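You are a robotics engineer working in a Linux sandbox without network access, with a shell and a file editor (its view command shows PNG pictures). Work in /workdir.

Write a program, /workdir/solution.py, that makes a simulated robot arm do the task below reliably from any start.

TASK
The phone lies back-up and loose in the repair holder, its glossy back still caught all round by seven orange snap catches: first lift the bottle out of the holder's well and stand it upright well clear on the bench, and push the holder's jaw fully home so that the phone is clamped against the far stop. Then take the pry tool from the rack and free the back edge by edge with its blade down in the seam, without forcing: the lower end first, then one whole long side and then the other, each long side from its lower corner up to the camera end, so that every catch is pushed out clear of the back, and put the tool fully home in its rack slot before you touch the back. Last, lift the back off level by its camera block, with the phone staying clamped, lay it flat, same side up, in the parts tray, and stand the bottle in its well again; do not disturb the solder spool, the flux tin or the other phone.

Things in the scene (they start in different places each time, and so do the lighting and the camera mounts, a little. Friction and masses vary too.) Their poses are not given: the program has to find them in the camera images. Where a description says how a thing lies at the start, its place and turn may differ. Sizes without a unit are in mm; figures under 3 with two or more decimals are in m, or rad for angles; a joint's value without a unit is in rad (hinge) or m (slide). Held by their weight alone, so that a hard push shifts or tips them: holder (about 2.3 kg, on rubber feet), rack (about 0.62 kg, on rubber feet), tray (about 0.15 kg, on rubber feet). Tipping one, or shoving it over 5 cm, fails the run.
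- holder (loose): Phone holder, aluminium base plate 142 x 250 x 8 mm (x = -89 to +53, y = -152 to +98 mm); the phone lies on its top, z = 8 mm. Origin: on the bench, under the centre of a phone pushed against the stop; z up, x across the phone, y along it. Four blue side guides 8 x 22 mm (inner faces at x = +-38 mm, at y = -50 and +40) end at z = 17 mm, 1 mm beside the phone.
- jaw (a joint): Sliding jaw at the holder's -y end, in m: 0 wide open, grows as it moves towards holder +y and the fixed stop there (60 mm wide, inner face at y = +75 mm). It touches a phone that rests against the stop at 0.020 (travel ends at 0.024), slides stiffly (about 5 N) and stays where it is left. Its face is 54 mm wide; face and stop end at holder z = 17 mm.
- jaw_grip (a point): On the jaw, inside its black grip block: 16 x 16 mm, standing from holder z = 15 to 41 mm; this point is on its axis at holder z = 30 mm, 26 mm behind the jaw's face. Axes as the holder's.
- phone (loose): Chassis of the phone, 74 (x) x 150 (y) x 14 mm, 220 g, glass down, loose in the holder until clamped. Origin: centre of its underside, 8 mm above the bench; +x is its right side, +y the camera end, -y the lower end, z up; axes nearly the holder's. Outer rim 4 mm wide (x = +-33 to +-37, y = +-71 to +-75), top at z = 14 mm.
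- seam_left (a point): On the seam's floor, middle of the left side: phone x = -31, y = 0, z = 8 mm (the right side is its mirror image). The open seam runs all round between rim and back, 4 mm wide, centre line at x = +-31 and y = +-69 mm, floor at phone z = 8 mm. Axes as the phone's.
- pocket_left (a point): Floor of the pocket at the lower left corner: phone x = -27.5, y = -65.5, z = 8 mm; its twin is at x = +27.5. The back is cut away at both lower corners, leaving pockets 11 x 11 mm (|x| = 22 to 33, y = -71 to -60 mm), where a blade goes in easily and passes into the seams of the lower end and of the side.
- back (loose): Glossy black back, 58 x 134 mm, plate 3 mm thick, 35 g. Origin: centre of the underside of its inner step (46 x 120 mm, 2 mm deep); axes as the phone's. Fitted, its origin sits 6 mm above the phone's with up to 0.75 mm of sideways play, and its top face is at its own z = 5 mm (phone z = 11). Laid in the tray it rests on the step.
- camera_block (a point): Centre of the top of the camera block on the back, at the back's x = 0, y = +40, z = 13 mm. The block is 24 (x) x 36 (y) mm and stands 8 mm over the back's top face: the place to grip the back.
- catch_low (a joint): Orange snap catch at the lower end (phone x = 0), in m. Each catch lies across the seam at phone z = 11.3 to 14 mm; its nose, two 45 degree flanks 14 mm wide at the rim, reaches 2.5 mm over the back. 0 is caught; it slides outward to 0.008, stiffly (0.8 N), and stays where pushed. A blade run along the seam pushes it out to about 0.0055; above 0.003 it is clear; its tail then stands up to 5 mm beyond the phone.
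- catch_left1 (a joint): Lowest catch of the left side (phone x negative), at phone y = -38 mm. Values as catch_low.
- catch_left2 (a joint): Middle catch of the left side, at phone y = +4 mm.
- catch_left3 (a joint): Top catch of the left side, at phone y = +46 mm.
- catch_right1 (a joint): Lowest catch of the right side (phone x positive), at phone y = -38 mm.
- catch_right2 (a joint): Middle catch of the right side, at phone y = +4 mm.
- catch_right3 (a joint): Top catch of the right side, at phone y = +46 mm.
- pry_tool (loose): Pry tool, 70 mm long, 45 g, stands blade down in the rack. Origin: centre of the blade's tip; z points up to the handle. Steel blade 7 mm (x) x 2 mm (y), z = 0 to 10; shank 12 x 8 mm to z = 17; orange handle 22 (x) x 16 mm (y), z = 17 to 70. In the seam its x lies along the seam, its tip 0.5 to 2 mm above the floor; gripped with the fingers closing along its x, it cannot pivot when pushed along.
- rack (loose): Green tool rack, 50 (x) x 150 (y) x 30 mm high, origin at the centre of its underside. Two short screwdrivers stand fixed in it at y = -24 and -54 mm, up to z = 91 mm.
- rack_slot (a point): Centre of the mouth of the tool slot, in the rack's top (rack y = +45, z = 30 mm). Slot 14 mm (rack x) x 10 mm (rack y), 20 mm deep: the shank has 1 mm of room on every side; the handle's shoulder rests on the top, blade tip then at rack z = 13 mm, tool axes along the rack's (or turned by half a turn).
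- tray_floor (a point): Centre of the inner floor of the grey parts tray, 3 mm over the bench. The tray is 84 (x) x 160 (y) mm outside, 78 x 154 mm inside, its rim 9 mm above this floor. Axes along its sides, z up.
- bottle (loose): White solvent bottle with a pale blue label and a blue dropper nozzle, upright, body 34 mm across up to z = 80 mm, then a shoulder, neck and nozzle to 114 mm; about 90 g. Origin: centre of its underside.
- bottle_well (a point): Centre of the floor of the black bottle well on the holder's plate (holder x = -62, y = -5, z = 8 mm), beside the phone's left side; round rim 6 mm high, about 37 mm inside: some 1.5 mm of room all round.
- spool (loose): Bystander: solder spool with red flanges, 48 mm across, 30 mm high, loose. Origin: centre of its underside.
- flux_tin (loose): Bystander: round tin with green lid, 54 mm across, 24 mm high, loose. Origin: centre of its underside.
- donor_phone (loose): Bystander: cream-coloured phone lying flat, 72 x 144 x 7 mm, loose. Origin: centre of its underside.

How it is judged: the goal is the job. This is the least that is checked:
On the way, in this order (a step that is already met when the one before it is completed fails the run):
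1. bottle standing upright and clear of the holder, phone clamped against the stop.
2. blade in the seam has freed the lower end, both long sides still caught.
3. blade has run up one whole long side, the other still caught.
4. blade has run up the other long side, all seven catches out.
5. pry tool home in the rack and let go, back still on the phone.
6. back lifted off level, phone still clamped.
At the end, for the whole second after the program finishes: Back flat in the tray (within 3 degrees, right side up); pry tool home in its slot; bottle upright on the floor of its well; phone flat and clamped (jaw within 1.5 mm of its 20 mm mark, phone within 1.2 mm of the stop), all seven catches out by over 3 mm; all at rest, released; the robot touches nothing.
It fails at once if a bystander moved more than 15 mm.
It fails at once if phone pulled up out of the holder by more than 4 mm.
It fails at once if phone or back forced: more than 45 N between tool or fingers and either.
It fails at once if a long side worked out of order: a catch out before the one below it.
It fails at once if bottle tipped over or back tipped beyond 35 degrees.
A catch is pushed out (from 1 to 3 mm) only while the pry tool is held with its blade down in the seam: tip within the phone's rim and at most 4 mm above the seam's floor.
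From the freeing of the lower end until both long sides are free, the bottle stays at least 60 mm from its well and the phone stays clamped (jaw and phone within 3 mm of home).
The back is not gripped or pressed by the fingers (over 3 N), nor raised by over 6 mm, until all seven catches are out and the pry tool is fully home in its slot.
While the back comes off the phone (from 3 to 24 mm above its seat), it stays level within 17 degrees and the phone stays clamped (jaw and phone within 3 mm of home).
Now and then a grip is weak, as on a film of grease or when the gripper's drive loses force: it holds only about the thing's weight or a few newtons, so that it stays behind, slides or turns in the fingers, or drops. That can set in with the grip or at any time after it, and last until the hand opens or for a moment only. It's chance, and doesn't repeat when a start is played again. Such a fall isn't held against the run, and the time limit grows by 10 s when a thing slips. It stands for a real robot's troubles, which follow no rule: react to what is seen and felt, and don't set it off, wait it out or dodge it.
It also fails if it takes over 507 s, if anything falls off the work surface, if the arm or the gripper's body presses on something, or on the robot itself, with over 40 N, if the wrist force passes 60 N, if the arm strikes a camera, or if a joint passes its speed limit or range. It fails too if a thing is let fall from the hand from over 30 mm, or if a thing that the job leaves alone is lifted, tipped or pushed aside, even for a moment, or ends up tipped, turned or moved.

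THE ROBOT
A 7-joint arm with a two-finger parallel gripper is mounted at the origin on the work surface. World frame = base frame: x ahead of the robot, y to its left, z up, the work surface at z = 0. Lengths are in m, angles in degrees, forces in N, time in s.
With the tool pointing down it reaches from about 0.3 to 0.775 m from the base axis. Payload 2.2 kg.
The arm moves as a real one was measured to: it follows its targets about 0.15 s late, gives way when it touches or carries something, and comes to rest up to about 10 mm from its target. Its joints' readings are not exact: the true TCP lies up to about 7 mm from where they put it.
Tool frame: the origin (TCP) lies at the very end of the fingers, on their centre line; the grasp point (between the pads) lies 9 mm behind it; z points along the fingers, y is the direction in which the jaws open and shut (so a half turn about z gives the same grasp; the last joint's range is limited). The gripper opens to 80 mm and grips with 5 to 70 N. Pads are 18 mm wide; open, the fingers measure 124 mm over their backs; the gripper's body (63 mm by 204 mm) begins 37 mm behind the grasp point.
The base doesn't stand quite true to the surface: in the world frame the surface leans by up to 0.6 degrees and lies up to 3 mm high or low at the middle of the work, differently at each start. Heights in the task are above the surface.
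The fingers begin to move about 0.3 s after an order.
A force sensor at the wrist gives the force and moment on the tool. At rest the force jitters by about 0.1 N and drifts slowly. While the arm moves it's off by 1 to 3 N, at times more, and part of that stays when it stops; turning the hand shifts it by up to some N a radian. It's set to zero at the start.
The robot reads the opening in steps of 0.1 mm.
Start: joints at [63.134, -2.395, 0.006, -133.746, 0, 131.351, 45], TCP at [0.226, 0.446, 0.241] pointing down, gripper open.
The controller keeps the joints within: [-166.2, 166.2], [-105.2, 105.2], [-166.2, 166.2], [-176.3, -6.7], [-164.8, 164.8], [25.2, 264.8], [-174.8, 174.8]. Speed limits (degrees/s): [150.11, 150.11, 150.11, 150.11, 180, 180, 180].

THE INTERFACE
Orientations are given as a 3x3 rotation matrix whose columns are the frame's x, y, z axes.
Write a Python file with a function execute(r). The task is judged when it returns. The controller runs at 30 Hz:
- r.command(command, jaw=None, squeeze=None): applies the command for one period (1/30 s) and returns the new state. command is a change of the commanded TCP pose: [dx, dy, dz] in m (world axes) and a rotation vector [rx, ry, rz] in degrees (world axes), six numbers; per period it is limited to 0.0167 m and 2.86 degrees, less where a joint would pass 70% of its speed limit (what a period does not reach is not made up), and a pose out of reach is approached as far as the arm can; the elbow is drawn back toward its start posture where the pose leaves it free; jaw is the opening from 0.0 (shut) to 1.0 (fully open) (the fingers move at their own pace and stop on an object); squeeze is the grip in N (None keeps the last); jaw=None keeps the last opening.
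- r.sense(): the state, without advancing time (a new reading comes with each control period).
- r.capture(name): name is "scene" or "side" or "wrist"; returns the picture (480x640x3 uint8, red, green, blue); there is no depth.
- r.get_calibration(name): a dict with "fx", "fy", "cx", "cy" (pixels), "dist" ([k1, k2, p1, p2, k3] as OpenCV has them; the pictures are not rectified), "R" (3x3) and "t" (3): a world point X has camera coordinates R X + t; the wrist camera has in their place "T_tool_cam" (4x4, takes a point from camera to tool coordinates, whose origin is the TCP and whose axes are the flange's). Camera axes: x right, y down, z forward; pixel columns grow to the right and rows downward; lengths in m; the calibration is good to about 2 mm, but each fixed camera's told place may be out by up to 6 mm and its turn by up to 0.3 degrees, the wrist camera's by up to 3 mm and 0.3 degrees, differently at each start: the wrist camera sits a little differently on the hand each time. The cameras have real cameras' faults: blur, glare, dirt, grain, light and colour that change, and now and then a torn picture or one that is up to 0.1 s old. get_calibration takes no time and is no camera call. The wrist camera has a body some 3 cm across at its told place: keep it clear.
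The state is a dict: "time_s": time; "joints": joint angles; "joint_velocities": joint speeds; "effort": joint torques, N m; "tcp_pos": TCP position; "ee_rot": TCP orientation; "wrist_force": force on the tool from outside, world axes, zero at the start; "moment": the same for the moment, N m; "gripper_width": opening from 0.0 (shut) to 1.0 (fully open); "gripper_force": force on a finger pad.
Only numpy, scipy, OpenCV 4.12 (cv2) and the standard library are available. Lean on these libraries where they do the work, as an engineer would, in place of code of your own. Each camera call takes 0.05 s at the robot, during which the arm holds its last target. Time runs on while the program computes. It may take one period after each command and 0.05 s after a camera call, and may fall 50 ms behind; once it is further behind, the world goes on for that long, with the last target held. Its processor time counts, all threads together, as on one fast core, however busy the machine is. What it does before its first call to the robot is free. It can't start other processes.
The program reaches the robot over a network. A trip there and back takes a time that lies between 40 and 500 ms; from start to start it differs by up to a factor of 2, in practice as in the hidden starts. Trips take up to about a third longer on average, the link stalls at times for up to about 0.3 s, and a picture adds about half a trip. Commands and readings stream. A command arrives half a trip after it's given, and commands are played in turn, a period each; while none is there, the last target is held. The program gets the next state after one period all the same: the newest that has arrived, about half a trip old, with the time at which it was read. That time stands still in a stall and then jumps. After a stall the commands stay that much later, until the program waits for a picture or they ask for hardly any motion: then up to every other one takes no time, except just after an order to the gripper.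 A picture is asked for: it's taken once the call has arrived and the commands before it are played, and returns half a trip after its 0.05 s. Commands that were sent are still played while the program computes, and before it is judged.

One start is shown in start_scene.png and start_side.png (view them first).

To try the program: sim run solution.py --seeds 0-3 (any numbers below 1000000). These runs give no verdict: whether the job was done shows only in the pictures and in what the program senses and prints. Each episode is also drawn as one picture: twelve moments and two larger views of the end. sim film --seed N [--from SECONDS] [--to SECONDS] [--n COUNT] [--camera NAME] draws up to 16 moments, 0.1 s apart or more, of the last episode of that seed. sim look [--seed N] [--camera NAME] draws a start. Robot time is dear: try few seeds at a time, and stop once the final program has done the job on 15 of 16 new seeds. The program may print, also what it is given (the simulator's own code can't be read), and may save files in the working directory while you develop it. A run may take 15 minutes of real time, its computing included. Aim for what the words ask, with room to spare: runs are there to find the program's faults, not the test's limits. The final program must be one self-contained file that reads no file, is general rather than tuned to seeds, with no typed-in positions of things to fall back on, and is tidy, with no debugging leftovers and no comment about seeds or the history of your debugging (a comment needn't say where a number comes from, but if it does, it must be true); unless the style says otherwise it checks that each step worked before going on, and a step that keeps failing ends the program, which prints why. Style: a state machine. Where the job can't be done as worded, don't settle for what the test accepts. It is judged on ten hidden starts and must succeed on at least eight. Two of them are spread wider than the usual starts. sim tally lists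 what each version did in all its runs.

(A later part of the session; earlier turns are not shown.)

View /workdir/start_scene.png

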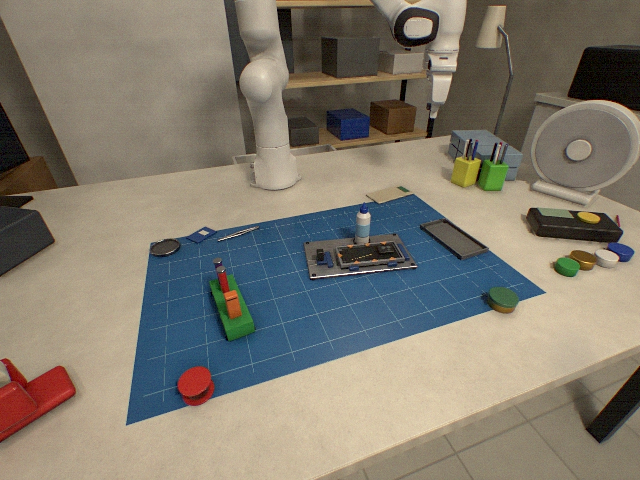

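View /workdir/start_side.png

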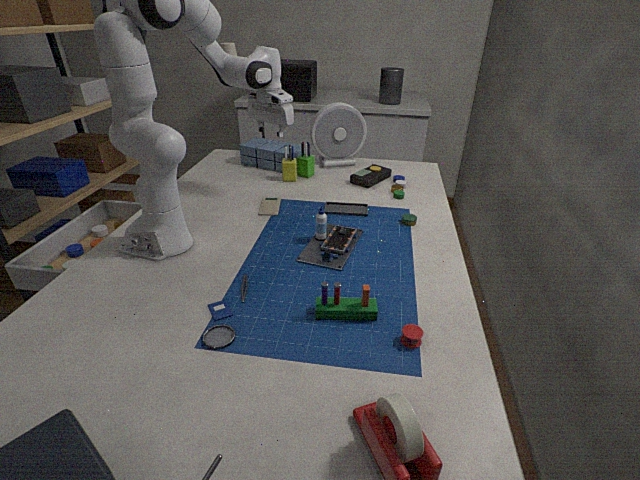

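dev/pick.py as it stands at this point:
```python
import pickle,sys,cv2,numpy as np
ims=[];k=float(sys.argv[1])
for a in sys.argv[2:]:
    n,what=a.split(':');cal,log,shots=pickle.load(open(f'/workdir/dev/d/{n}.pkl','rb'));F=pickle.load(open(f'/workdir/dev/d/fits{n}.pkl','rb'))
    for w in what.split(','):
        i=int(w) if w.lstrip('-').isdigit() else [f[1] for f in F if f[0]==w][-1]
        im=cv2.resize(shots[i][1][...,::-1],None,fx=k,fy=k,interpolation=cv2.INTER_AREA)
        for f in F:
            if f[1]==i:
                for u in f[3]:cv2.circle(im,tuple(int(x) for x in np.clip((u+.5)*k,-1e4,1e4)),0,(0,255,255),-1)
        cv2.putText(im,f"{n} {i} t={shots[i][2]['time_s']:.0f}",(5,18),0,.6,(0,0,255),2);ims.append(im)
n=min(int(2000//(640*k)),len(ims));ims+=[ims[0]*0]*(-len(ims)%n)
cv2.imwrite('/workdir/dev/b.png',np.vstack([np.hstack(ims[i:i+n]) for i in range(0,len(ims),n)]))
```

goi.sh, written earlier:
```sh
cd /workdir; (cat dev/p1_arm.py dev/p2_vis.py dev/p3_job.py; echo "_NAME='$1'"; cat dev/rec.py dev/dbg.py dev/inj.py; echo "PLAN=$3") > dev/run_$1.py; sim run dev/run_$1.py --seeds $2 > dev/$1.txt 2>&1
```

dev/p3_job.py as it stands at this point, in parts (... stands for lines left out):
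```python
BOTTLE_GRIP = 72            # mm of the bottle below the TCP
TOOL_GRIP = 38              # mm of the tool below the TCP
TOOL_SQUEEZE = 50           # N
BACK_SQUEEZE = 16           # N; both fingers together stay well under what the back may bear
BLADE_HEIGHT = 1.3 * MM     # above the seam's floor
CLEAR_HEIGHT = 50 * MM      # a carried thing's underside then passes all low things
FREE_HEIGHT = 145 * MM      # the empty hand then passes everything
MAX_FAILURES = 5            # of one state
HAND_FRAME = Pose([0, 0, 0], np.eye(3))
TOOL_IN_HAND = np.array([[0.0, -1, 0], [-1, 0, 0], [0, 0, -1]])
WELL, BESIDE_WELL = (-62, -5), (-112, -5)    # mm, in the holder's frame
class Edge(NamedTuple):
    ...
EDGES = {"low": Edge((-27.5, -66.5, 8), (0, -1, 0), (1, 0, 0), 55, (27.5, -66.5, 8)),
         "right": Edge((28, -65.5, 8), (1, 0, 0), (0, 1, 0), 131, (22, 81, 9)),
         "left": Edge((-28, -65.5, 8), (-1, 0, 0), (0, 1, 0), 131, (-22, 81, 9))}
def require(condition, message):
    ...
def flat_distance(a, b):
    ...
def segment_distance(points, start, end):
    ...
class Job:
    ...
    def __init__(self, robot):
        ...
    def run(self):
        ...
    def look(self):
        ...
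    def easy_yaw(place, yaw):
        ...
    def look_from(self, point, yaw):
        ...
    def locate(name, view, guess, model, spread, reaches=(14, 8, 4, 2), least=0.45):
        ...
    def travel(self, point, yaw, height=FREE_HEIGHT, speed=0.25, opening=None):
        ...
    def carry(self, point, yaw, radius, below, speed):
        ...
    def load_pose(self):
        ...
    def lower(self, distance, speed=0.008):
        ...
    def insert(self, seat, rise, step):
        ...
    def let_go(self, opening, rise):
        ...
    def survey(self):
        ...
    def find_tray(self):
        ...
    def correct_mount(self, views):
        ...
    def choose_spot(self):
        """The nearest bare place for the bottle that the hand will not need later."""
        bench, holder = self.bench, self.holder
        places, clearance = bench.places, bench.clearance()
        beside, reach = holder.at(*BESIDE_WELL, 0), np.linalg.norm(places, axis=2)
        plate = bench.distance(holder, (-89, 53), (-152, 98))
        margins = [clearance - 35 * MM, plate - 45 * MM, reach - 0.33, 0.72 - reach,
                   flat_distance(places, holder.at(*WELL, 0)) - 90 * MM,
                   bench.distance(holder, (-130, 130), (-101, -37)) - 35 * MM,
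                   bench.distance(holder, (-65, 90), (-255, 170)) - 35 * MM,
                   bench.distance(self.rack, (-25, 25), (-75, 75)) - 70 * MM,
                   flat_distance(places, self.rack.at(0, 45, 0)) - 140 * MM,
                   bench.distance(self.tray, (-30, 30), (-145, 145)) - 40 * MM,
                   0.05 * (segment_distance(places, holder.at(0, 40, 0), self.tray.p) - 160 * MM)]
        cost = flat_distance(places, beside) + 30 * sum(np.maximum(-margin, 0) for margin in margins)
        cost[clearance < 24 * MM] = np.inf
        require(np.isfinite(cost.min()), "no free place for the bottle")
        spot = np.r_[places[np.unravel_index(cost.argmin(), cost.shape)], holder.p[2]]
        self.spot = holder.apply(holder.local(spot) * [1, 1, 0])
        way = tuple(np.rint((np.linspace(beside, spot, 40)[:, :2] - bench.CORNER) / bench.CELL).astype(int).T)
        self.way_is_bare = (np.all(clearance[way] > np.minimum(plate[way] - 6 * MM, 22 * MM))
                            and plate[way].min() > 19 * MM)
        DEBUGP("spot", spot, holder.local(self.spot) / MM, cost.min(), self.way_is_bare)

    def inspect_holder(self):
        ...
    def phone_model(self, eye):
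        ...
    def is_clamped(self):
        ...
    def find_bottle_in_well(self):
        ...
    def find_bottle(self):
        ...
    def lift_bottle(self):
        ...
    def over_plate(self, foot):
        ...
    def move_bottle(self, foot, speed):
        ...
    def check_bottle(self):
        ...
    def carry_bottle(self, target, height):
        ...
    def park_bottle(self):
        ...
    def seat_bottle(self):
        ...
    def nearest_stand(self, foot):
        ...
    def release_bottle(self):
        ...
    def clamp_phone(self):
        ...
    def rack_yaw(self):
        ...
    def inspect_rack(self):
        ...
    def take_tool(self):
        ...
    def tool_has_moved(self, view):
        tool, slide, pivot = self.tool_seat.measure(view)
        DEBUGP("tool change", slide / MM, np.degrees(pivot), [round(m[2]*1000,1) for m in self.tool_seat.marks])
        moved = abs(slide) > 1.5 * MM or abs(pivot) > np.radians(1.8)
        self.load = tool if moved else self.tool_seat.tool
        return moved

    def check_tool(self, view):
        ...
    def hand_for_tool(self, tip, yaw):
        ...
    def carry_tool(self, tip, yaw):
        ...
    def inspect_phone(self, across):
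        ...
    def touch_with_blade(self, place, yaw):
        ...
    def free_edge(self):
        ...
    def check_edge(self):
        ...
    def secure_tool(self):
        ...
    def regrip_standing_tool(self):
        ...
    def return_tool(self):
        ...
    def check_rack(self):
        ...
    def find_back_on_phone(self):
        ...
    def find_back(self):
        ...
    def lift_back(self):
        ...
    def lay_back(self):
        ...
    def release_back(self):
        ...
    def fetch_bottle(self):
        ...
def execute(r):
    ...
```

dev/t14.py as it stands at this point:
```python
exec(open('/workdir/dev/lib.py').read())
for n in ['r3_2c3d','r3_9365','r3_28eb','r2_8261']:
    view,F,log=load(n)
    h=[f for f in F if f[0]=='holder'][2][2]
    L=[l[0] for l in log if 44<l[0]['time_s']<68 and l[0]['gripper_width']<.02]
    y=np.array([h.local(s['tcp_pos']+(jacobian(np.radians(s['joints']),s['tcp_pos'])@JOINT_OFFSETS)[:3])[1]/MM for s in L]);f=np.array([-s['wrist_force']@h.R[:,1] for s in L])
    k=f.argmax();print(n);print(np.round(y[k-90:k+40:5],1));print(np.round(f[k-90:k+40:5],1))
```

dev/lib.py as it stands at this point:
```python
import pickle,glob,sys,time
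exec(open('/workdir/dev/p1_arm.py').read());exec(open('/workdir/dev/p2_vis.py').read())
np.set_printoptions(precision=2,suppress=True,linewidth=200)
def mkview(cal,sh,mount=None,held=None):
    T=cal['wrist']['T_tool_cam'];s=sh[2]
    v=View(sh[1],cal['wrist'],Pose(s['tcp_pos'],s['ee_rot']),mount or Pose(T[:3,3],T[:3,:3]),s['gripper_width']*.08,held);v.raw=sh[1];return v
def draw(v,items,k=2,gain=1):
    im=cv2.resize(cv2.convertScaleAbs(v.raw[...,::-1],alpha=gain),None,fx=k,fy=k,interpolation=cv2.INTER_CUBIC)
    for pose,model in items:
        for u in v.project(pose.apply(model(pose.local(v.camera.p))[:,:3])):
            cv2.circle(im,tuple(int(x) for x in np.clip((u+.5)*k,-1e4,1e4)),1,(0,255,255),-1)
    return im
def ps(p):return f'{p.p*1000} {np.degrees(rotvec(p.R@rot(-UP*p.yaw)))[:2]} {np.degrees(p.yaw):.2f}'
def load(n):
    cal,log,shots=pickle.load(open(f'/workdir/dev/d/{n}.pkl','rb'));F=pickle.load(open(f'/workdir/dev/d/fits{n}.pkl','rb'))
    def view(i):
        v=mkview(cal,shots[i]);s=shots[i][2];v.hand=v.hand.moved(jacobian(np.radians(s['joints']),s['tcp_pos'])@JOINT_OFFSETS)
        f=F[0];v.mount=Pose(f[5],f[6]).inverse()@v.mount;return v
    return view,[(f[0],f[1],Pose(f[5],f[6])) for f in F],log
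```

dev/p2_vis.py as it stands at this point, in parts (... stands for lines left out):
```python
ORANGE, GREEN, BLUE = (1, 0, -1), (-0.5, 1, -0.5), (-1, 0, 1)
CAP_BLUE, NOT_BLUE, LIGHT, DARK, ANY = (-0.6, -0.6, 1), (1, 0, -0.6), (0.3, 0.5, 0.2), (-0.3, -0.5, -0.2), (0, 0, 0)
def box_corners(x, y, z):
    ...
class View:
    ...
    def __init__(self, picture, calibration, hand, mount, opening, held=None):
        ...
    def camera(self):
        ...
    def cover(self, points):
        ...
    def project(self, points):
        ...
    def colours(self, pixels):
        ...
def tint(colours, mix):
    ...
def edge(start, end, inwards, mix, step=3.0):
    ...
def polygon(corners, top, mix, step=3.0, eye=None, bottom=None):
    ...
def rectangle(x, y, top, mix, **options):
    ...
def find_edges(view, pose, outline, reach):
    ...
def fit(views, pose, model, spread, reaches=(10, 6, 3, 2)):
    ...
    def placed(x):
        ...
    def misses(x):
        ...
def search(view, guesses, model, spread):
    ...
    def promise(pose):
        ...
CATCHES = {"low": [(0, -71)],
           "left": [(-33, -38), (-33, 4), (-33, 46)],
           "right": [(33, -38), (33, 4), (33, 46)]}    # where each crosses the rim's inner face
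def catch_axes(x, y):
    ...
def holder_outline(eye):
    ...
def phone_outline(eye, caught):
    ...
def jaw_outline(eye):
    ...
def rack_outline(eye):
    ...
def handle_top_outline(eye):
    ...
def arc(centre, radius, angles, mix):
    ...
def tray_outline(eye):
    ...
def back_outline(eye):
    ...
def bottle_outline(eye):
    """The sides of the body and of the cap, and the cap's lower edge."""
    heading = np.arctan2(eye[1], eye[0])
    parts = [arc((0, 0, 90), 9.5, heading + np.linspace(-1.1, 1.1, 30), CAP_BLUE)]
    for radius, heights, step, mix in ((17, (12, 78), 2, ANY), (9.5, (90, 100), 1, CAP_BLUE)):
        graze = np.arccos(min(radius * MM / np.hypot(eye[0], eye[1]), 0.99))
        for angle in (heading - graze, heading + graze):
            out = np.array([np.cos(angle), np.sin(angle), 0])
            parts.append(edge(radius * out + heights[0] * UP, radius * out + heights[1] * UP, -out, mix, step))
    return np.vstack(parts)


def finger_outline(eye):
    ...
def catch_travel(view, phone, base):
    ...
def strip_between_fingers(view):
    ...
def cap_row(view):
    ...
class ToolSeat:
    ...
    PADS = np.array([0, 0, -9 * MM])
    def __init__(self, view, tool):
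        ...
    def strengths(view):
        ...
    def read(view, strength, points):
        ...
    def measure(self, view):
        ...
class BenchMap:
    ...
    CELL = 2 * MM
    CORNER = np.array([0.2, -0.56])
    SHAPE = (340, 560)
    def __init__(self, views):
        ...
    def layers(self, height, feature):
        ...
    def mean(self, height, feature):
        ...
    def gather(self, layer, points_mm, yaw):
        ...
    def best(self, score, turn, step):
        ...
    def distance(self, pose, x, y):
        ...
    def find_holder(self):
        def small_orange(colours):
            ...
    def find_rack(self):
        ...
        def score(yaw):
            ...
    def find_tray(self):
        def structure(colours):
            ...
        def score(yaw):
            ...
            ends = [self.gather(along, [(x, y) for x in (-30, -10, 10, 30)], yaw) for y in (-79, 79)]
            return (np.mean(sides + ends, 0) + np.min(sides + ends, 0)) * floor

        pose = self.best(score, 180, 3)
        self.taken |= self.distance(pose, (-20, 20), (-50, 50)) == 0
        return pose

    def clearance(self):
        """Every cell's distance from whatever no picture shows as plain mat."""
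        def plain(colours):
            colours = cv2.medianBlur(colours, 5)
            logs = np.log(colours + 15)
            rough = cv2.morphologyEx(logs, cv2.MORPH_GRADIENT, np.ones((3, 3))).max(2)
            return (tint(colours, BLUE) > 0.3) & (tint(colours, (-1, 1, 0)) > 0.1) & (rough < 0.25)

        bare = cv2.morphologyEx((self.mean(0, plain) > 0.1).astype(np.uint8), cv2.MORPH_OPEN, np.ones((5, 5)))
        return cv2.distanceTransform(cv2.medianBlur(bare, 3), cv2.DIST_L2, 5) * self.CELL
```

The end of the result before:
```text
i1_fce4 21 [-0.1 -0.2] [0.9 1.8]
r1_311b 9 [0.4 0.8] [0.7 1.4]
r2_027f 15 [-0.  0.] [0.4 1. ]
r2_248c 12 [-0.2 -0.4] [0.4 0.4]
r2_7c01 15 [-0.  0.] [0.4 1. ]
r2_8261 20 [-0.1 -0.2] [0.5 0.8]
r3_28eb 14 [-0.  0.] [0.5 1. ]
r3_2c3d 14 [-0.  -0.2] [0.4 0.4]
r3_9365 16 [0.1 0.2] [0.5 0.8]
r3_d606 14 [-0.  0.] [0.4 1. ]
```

```bash
cd /workdir; sed -i 's/abs(slide) > 1.5 \* MM or abs(pivot) > np.radians(1.8)/abs(slide) > 1.8 * MM or abs(pivot) > np.radians(3)/' dev/p3_job.py
bash dev/goi.sh i2 24 "[('free_edge',lambda a:a.pose.p[2]<.062 and np.linalg.norm((a.past[-1].p-a.past[0].p)[:2])>.009,1.0,'weak'),('lay_back',lambda a:1,1.5,'weak')]" &
bash dev/goi.sh i3 25 "[('lay_back',lambda a:1,2.0,'drop'),('seat_bottle',lambda a:1,1.2,'drop')]"; wait; grep -v -E "^ +fit |tool change -?0\.[0-9] -?0\." dev/i2.txt dev/i3.txt -h
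```

```text
seed 24: ran (352.0 s, 2.85 s of it while the program computed)
  peaks (forces smoothed over 0.04 s; joint_speed as a share of its limit): {'wrist_N': 9.66, 'joint_speed': 0.41}
  printed:
    TAG fce4
       0.0 s  survey
      11.3 s  find_tray
          16.1 spot [ 0.33 -0.09  0.  ] [-152.1    -9.56    0.  ] 0.04 False
      16.1 s  find_bottle_in_well
          22.3 phone [-0.34 -3.61  8.  ] jaw -94.27
      22.3 s  lift_bottle
          36.9 cap 389 1
      36.9 s  park_bottle
      44.4 s  release_bottle
      46.6 s  find_bottle
      50.0 s  clamp_phone
          54.4 phone [-0.45 -3.6   8.  ] jaw -94.27
          66.2 jaw force [-0.41 -9.98 -0.5 ] [   0.22 -124.39   29.28]
          72.3 phone [-0.56 -0.49  8.  ] jaw -74.86
      72.3 s  take_tool
          76.4 tool in rack [ 0.27 44.35 13.  ]
      89.5 s  free_edge
          95.5 tool change 0.7 1.2 [ 19.6 -25.5]
          95.5 phone [-1.22 -0.7   8.  ]
          102.0 touch [ 0.17  0.2  -0.43] [-0.75  0.28  3.93]
          109.7 touch [ 0.37 -0.11 -0.77] [-0.82  0.54  3.93]
          113.6 wall 2.34 [-27.34 -70.94   8.31] height 1.08
       INJECT free_edge weak 115.6
     116.1 s  free_edge failed: the grip went weak
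     116.1 s  secure_tool
          117.8 tool change 1.2 1.8 [ 19.6 -25.5]
          121.5 tool change 0.6 2.0 [ 19.6 -25.5]
          124.2 tool change 0.6 2.0 [ 19.6 -25.5]
     124.2 s  free_edge
          127.7 tool change 0.2 1.8 [ 19.6 -25.5]
          127.7 phone [-0.1  -0.68  8.  ]
          134.5 touch [ 0.03 -0.69 -0.4 ] [-0.83  0.29  4.31]
          142.2 touch [ 0.36 -0.2  -0.76] [-1.01  0.46  3.78]
          146.0 wall 2.45 [-27.42 -71.09   8.32] height 1.08
          151.1 end False [ 27.68 -71.02   8.82] [-0.01  0.59 -0.05]
          153.3 tool change 0.4 1.6 [ 19.6 -25.5]
     153.3 s  check_edge
          157.8 tool change 0.1 1.2 [ 19.6 -25.5]
          157.8 phone [ 0.48 -0.44  8.  ]
          157.8 catches [ 6.    0.    0.25  0.25  0.   -0.75  0.25]
     157.8 s  free_edge
          159.6 tool change -0.0 1.4 [ 19.6 -25.5]
          159.6 phone [ 0.52 -0.31  8.  ]
          167.5 touch [ 0.22 -0.19  0.74] [-1.04 -0.3   4.77]
          176.6 touch [ 0.03 -0.2  -0.35] [-0.92  0.22  3.66]
          181.4 wall 2.45 [ 31.68 -65.14   8.57] height 0.92
          191.9 end False [31.96 64.41 10.  ] [-0.27  0.06  0.16]
     194.2 s  check_edge
          201.0 tool change -0.0 1.4 [ 19.6 -25.5]
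          201.0 phone [ 0.6  -0.17  8.  ]
          201.0 catches [6.25 0.   0.5  0.5  5.75 4.75 5.25]
     201.0 s  free_edge
          202.8 tool change -0.0 1.4 [ 19.6 -25.5]
          202.8 phone [ 0.55 -0.15  8.  ]
          210.2 touch [ 0.49 -0.26  0.43] [-1.16 -0.14  5.16]
          218.8 touch [ 0.37  0.13 -0.7 ] [-0.91  0.28  3.86]
          222.8 wall 1.39 [-33.14 -65.42   9.15] height 1.85
          233.5 end False [-33.9   65.05   9.45] [ 0.02 -0.47  0.24]
          235.8 tool change -0.0 1.4 [ 19.6 -25.5]
     235.8 s  check_edge
          239.3 tool change -0.0 1.4 [ 19.6 -25.5]
          239.3 phone [-1.19 -0.3   8.  ]
          239.3 catches [6.   5.25 5.75 4.75 6.   5.   5.5 ]
     239.3 s  return_tool
          253.6 insert [-0.17 -0.08 -0.16]
     257.4 s  check_rack
          261.1 tool in rack [ 0.11 44.53 13.  ]
     261.1 s  find_back_on_phone
          264.7 phone [-1.04 -0.44  8.  ] jaw -74.89
     264.7 s  lift_back
          272.8 depth 8.2
     276.8 s  lay_back
       INJECT lay_back weak 278.3
     278.7 s  lay_back failed: the grip went weak
     278.7 s  release_back
     278.7 s  lay_back
     285.3 s  release_back
     287.4 s  find_back
          291.2 back in tray [29.39 69.15  3.97]
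     291.2 s  fetch_bottle
          295.2 phone [-0.89 -0.48  8.  ] jaw -74.91
     295.2 s  find_bottle
     299.6 s  lift_bottle
          318.8 cap 379 0
     318.8 s  seat_bottle
          323.9 cap 379 0
          328.6 insert [ 0.53 -0.42  5.1 ]
          335.8 insert [ 3.04 -0.21  5.6 ]
          344.5 insert [-1.11 -0.92 -0.34]
     344.5 s  release_bottle
     346.7 s  find_bottle
    Done.
seed 24 drawn, picture: /workdir/pics/film_20_24.png
1 run
seed 25: ran (341.04 s, 2.99 s of it while the program computed)
  peaks (forces smoothed over 0.04 s; joint_speed as a share of its limit): {'wrist_N': 9.3, 'joint_speed': 0.4}
  printed:
    TAG 1eea
       0.0 s  survey
      10.4 s  find_tray
          15.4 spot [ 0.35 -0.07  0.  ] [-169.5    10.15    0.  ] 0.06 False
      15.4 s  find_bottle_in_well
          22.0 phone [-0.6 -4.9  8. ] jaw -89.54
      22.0 s  lift_bottle
          35.0 cap 405 0
      35.0 s  park_bottle
      42.6 s  release_bottle
      44.7 s  find_bottle
      47.8 s  clamp_phone
          50.7 phone [-0.69 -4.99  8.  ] jaw -89.57
          62.3 jaw force [-0.63 -9.52 -1.14] [   0.29 -123.71   28.99]
          68.2 phone [-0.64  0.01  8.  ] jaw -74.34
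      68.2 s  take_tool
          72.0 tool in rack [ 0.06 45.75 13.  ]
          83.4 tool change 0.3 1.0 [ 18.3 -25.5]
      84.1 s  free_edge
          88.9 phone [-1.77  0.29  8.  ]
          95.3 touch [ 0.02 -0.1   0.28] [-0.83  0.26  3.66]
          102.5 touch [ 0.23 -0.26  0.64] [-0.83  0.23  4.17]
          106.0 wall 2.78 [-27.5  -69.37   9.78] height 1.13
          111.0 end False [ 27.44 -69.23   9.51] [-0.28  0.74 -0.03]
     113.1 s  check_edge
          118.8 tool change 0.3 1.0 [ 18.3 -25.5]
          118.8 phone [ 0.53 -0.28  8.  ]
          118.8 catches [ 5.75  0.25  0.    0.25  0.5  -0.25  0.25]
     118.8 s  free_edge
          120.7 tool change 0.3 1.0 [ 18.3 -25.5]
          120.7 phone [ 0.6  -0.22  8.  ]
          129.2 touch [ 0.07 -0.07 -0.17] [-0.85  0.19  3.74]
          136.9 touch [0.03 0.35 0.27] [-0.8   0.25  3.71]
          141.0 wall 1.24 [ 33.21 -65.13   9.35] height 1.08
          151.5 end False [33.43 64.15  9.36] [-0.22  0.   -0.  ]
          153.6 tool change 0.3 1.0 [ 18.3 -25.5]
     153.6 s  check_edge
          156.9 tool change 0.3 1.0 [ 18.3 -25.5]
          156.9 phone [ 0.59 -0.13  8.  ]
          156.9 catches [5.75 0.25 0.25 0.25 5.75 5.25 5.25]
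     156.9 s  free_edge
          158.5 tool change 0.3 1.0 [ 18.3 -25.5]
          158.5 phone [ 0.61 -0.13  8.  ]
          166.6 touch [ 0.3  -0.25  0.08] [-1.06 -0.29  4.38]
          175.4 touch [ 0.26 -0.1   0.6 ] [-0.88  0.34  4.72]
          179.0 wall 1.61 [-32.98 -65.48  10.35] height 1.75
          189.6 end False [-32.87  64.58   9.51] [ 0.91 -0.34 -0.19]
          191.9 tool change 0.5 1.4 [ 18.3 -25.5]
     191.9 s  check_edge
          195.3 tool change 0.3 1.0 [ 18.3 -25.5]
          195.3 phone [-1.35 -0.14  8.  ]
          195.3 catches [5.75 6.25 6.25 6.5  5.75 5.25 5.25]
     195.3 s  return_tool
          206.8 insert [-0.12 -0.1  -0.1 ]
     210.4 s  check_rack
          214.0 tool in rack [ 0.31 44.78 13.  ]
     214.0 s  find_back_on_phone
          218.1 phone [-1.07  0.05  8.  ] jaw -74.44
     218.1 s  lift_back
          227.2 depth 6.53
     231.2 s  lay_back
       INJECT lay_back drop 233.2
     233.9 s  lay_back failed: the grip went weak
     233.9 s  release_back
     233.9 s  lay_back
     233.9 s  lay_back failed: the fingers lost their hold
     233.9 s  release_back
     236.1 s  find_back
          240.2 back in tray [145.85 108.47  12.09]
     240.2 s  lift_back
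          248.9 depth 6.67
     252.9 s  lay_back
     259.9 s  release_back
     261.9 s  find_back
          265.6 back in tray [29.32 69.13  1.78]
     265.6 s  fetch_bottle
          269.4 phone [-1.01  0.06  8.  ] jaw -74.42
     269.4 s  find_bottle
     272.4 s  lift_bottle
          290.7 cap 404 0
     290.7 s  seat_bottle
       INJECT seat_bottle drop 291.9
     292.5 s  seat_bottle failed: the grip went weak
     292.5 s  release_bottle
     302.0 s  find_bottle
     305.3 s  lift_bottle
          322.6 cap 405 0
     322.6 s  seat_bottle
          327.5 cap 405 0
          334.2 insert [ 0.7  -0.57  0.32]
     334.2 s  release_bottle
     336.2 s  find_bottle
    Done.
seed 25 drawn, picture: /workdir/pics/film_21_25.png
1 run
```

```bash
cd /workdir; sim film --seed 25 --from 232.5 --to 240 --n 8 | tail -1; grep -E "fit (bottle|back)" dev/i2.txt dev/i3.txt; python3 dev/pick.py 0.75 i2_fce4:0,1,2,bottle i3_1eea:0,1,2,30,31,32,33,bottle
```

View /workdir/dev/b.png

```text
picture: /workdir/pics/part_0_25.png
dev/i2.txt:          fit bottle 5 [417.   -85.82   8.01] [0. 0.] 0.42 0.59
dev/i2.txt:          fit bottle 8 [327.86 -88.72  -0.66] [0. 0.] 0.42 0.68
dev/i2.txt:          fit back 36 [ 569.55 -356.47    0.24] [-0.02 -1.5 ] 82.93 0.97
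dev/i2.txt:          fit bottle 39 [325.14 -89.68  -0.66] [0. 0.] 0.47 0.65
dev/i2.txt:          fit bottle 43 [416.44 -84.86   7.56] [0. 0.] 0.47 0.62
dev/i3.txt:          fit bottle 7 [460.6  -95.67   9.12] [0. 0.] -3.65 1.0
dev/i3.txt:          fit bottle 10 [354.73 -72.27   1.63] [0. 0.] -3.65 0.98
dev/i3.txt:          fit back 32 [ 488.34 -243.97   10.99] [-2.71 -1.47] 53.26 0.97
dev/i3.txt:          fit back 33 [ 453.28 -326.5     3.8 ] [-0.   -0.69] 90.47 0.97
dev/i3.txt:          fit bottle 35 [354.77 -72.23   1.63] [0. 0.] -3.61 0.99
dev/i3.txt:          fit bottle 38 [368.66 -75.71   1.2 ] [0. 0.] -3.61 0.98
dev/i3.txt:          fit bottle 42 [459.93 -95.58   9.52] [0. 0.] -3.61 0.93
```

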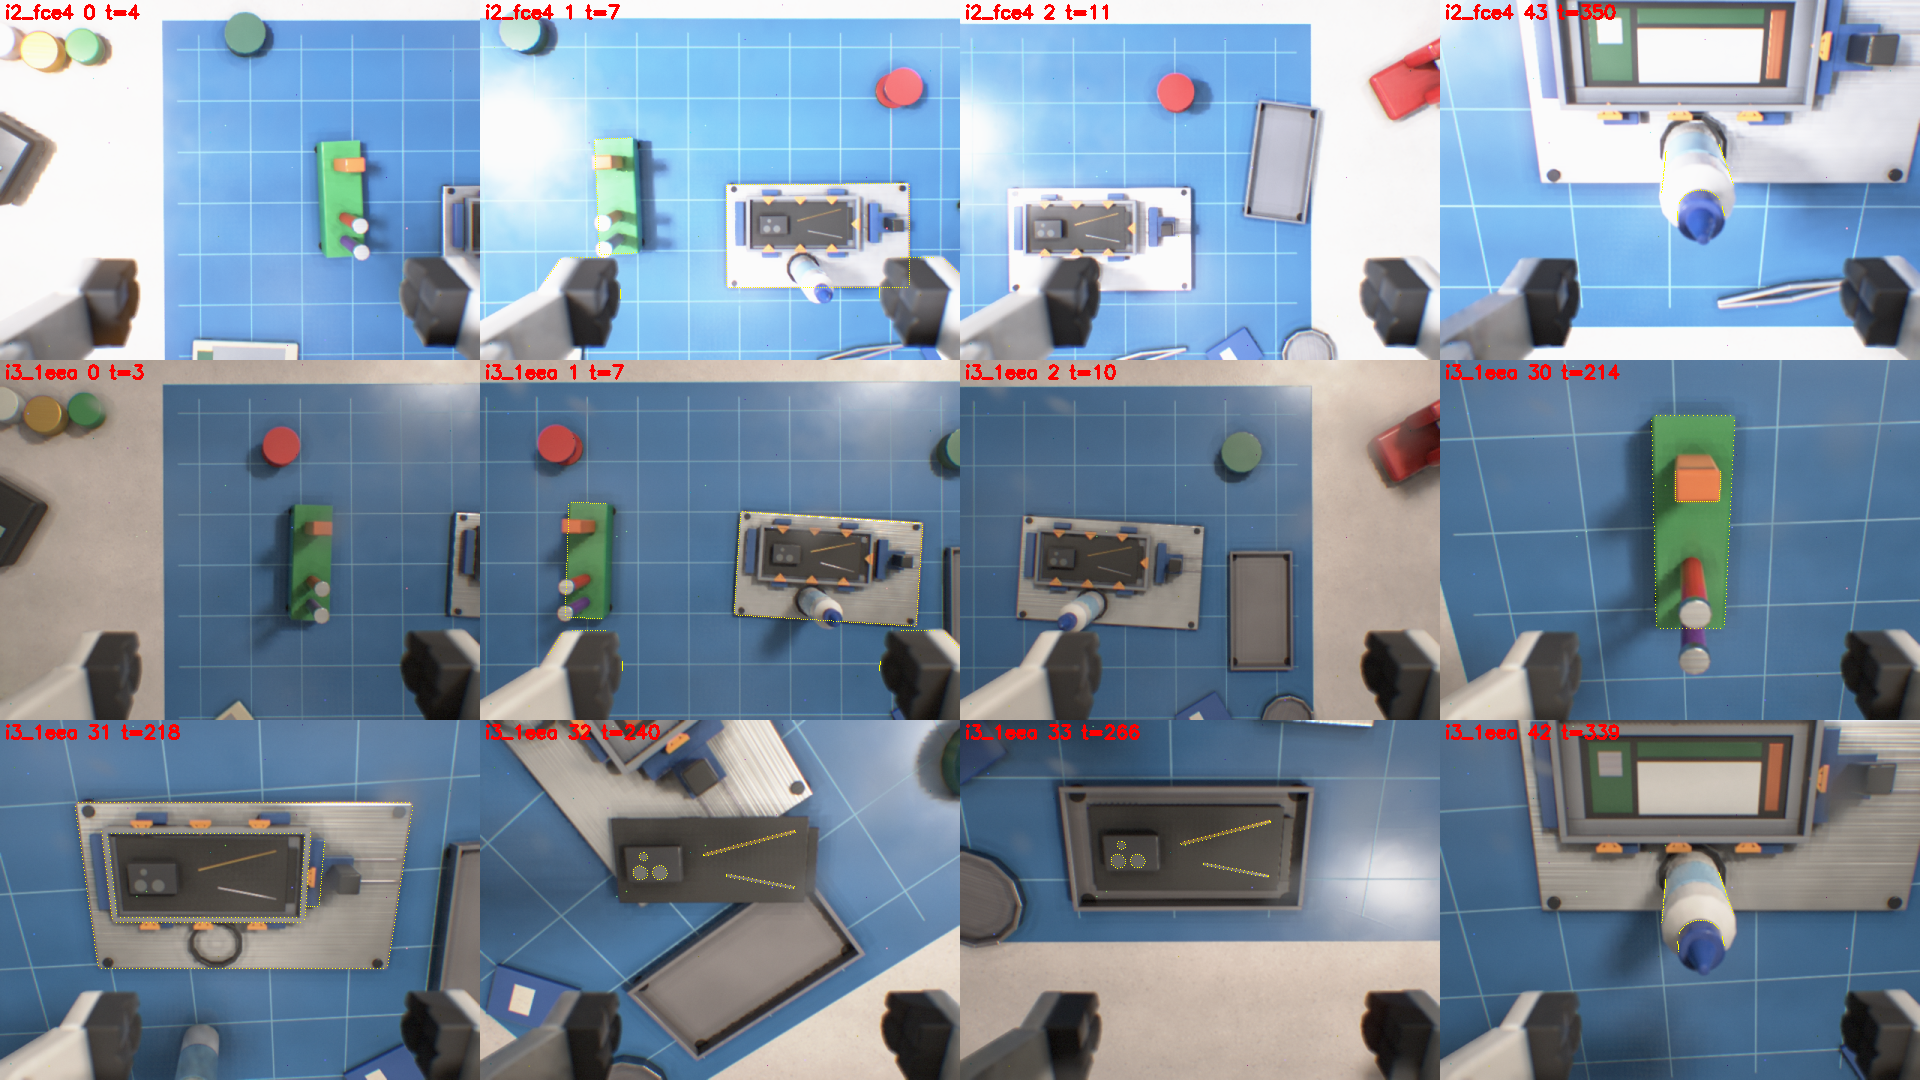

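```bash
cd /workdir; cat > dev/t17.py <<'E'
exec(open('/workdir/dev/lib.py').read())
ims=[]
for n in ['i2_fce4','i3_1eea','r3_d606']:
    view,F,log=load(n)
    for name,i,b in [f for f in F if f[0]=='bottle'][:4]:
        v=view(i);c=(v.project(b.at(0,0,70))*2).astype(int);im=draw(v,[(b,bottle_outline)],2)
        ims.append(np.pad(im,((300,300),(0,0),(0,0)))[c[1]+300-260:c[1]+300+170,c[0]-160:c[0]+160])
top=np.vstack([np.hstack(ims[:6]),np.hstack(ims[6:])])
ms=[]
for n in ['i2_fce4','i3_1eea','r3_9365']:
    view,F,log=load(n);b=BenchMap([view(i) for i in range(3)]);c=b.clearance()
    ms.append(cv2.resize(np.dstack([np.clip(c*3000,0,200)+55*(c>0)]*3).astype(np.uint8)[::-1,::-1],(640,389)))
cv2.imwrite('dev/b.png',np.vstack([top,np.hstack(ms)]))
E
python3 dev/t17.py
```

View /workdir/dev/b.png

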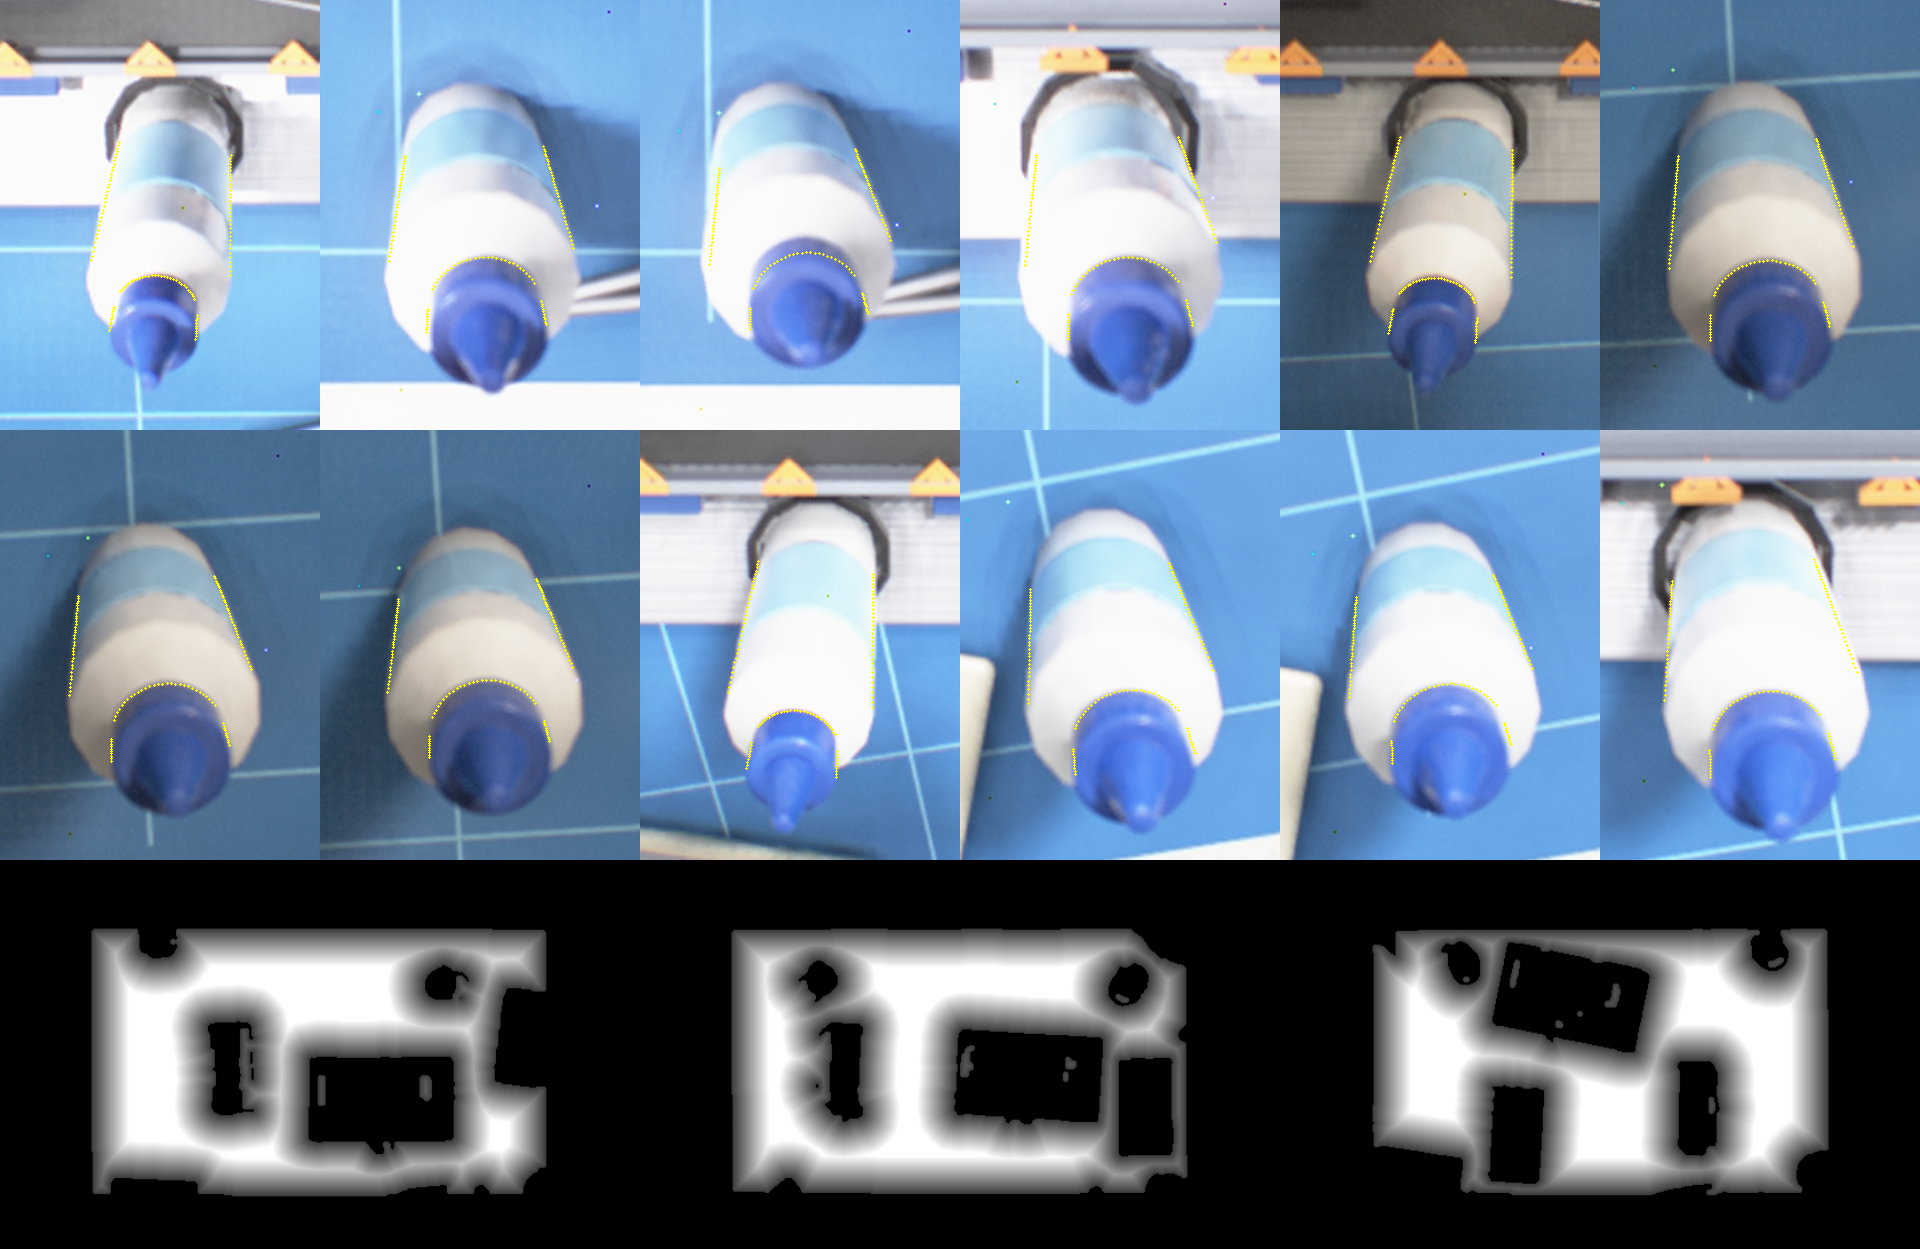

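```bash
cd /workdir; python3 - <<'E'
def sub(s,a,b,n=1):
    assert s.count(a)==n,(a,s.count(a));return s.replace(a,b)
s=open('dev/p2_vis.py').read()
s=sub(s,"heading + np.linspace(-1.1, 1.1, 30), CAP_BLUE)]","heading + np.linspace(-1.1, 1.1, 30), (-1, 0, 0.3))]")
s=sub(s,'''    def clearance(self):
        """Every cell's distance from whatever no picture shows as plain mat."""''','''    def clearance(self, ignored):
        """Every cell's distance from whatever no picture shows as plain mat, but for the `ignored` cells."""''')
s=sub(s,"cv2.distanceTransform(cv2.medianBlur(bare, 3), cv2.DIST_L2, 5)","cv2.distanceTransform(cv2.medianBlur(bare | ignored, 3), cv2.DIST_L2, 5)")
open('dev/p2_vis.py','w').write(s)
s=open('dev/p3_job.py').read()
s=sub(s,'''        places, clearance = bench.places, bench.clearance()
        beside, reach = holder.at(*BESIDE_WELL, 0), np.linalg.norm(places, axis=2)
        plate = bench.distance(holder, (-89, 53), (-152, 98))
''','''        places, beside = bench.places, holder.at(*BESIDE_WELL, 0)
        plate, reach = bench.distance(holder, (-89, 53), (-152, 98)), np.linalg.norm(places, axis=2)
        behind_bottle = bench.distance(holder, (-100, -89), (-20, 10)) < 20 * MM
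        clearance = bench.clearance((plate < 10 * MM) | behind_bottle)
''')
s=sub(s,"cost[clearance < 24 * MM] = np.inf","cost[np.minimum(clearance, plate) < 24 * MM] = np.inf")
s=sub(s,'''        self.way_is_bare = (np.all(clearance[way] > np.minimum(plate[way] - 6 * MM, 22 * MM))
                            and plate[way].min() > 19 * MM)
''','''        self.way_is_bare = clearance[way].min() > 23 * MM and plate[way].min() > 19 * MM
''')
open('dev/p3_job.py','w').write(s)
E
cat > dev/t18.py <<'E'
exec(open('/workdir/dev/lib.py').read());exec(open('/workdir/dev/p3_job.py').read())
def DEBUGP(*a):print('   ',*a)
for n in ['i2_fce4','i3_1eea','r3_d606','r3_9365','r3_28eb','r3_2c3d','r2_027f','r2_248c','r2_7c01']:
    view,F,log=load(n);print(n)
    j=Job.__new__(Job);j.bench=BenchMap([view(i) for i in range(3)])
    j.holder,j.rack,j.tray=[[f[2] for f in F if f[0]==k][0] for k in('holder','rack','tray')];j.choose_spot()
    o=[]
    for name,i,b in [f for f in F if f[0]=='bottle'][1:]:
        steps=range(-24,25,3);p,s=search(view(i),[b.shifted(x+1,y-1,0) for x in steps for y in steps],bottle_outline,(3,3,0,0,0,0));o.append([*p.p[:2]/MM,*(p.p-b.p)[:2]/MM,s])
    print(np.array(o))
E
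python3 dev/t18.py
```

```text
i2_fce4
    spot [ 0.33 -0.09  0.  ] [-152.1    -9.56    0.  ] 0.04069085405175816 True
[[327.94 -88.71   0.08   0.01   0.69]
 [327.92 -88.77   2.77   0.92   0.66]
 [416.48 -84.88   0.03  -0.03   0.61]]
i3_1eea
    spot [ 0.35 -0.07  0.  ] [-169.5    10.15    0.  ] 0.05946781451261338 True
[[354.83 -72.25   0.1    0.02   0.98]
 [354.88 -72.2    0.11   0.03   0.98]
 [368.74 -75.69   0.09   0.02   0.99]
 [460.03 -95.54   0.11   0.04   0.92]]
r3_d606
    spot [0.34 0.13 0.  ] [-166.07  -49.69    0.  ] 0.07014627292431726 True
[[343.84 129.09   0.02   0.04   0.86]
 [343.77 128.97   0.03   0.01   0.86]
 [453.7  152.39   0.     0.01   0.65]]
r3_9365
    spot [ 0.49 -0.02  0.  ] [-149.26 -130.82    0.  ] 0.13121823013927816 True
[[488.15 -23.29   0.1   -0.02   0.96]
 [488.18 -23.37   0.11  -0.02   0.96]
 [599.49  82.01   0.1    0.     0.9 ]]
r3_28eb
    spot [0.41 0.04 0.  ] [-160.02   -3.73    0.  ] 0.04803335168625475 True
[[407.55  36.87   0.06   0.02   0.97]
 [407.49  36.88   0.09   0.02   0.96]
 [505.58  42.99   0.08   0.01   0.91]]
r3_2c3d
    spot [ 0.43 -0.02  0.  ] [-188.42   38.79    0.  ] 0.08812308354710827 True
[[430.26 -17.07   0.08  -0.03   0.86]
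 [430.3  -17.01   0.12  -0.03   0.78]
 [557.23 -59.55   0.07   0.     0.85]]
r2_027f
    spot [0.37 0.07 0.  ] [-164.38   -0.3     0.  ] 0.053624191183380854 True
[[374.18  67.51   0.71   0.23   0.86]
 [374.02  67.53   0.61   0.2    0.89]
 [476.52  79.75   0.62   0.32   0.79]]
r2_248c
    spot [0.38 0.1  0.  ] [-152.6    -9.43    0.  ] 0.040837359181221305 True
[[377.73  99.6    0.66  -0.06   0.96]
 [377.64  99.51   0.54   0.05   0.97]
 [468.78  86.     0.61  -0.07   0.82]]
r2_7c01
    spot [0.52 0.01 0.  ] [-166.31  -55.07    0.  ] 0.0738657759601048 True
[[518.17  12.43   0.65   0.24   0.97]
 [518.27  12.33   0.59   0.22   0.98]
 [517.71  12.36   0.65   0.21   0.97]
 [611.38  81.39   0.62   0.17   0.84]]
```

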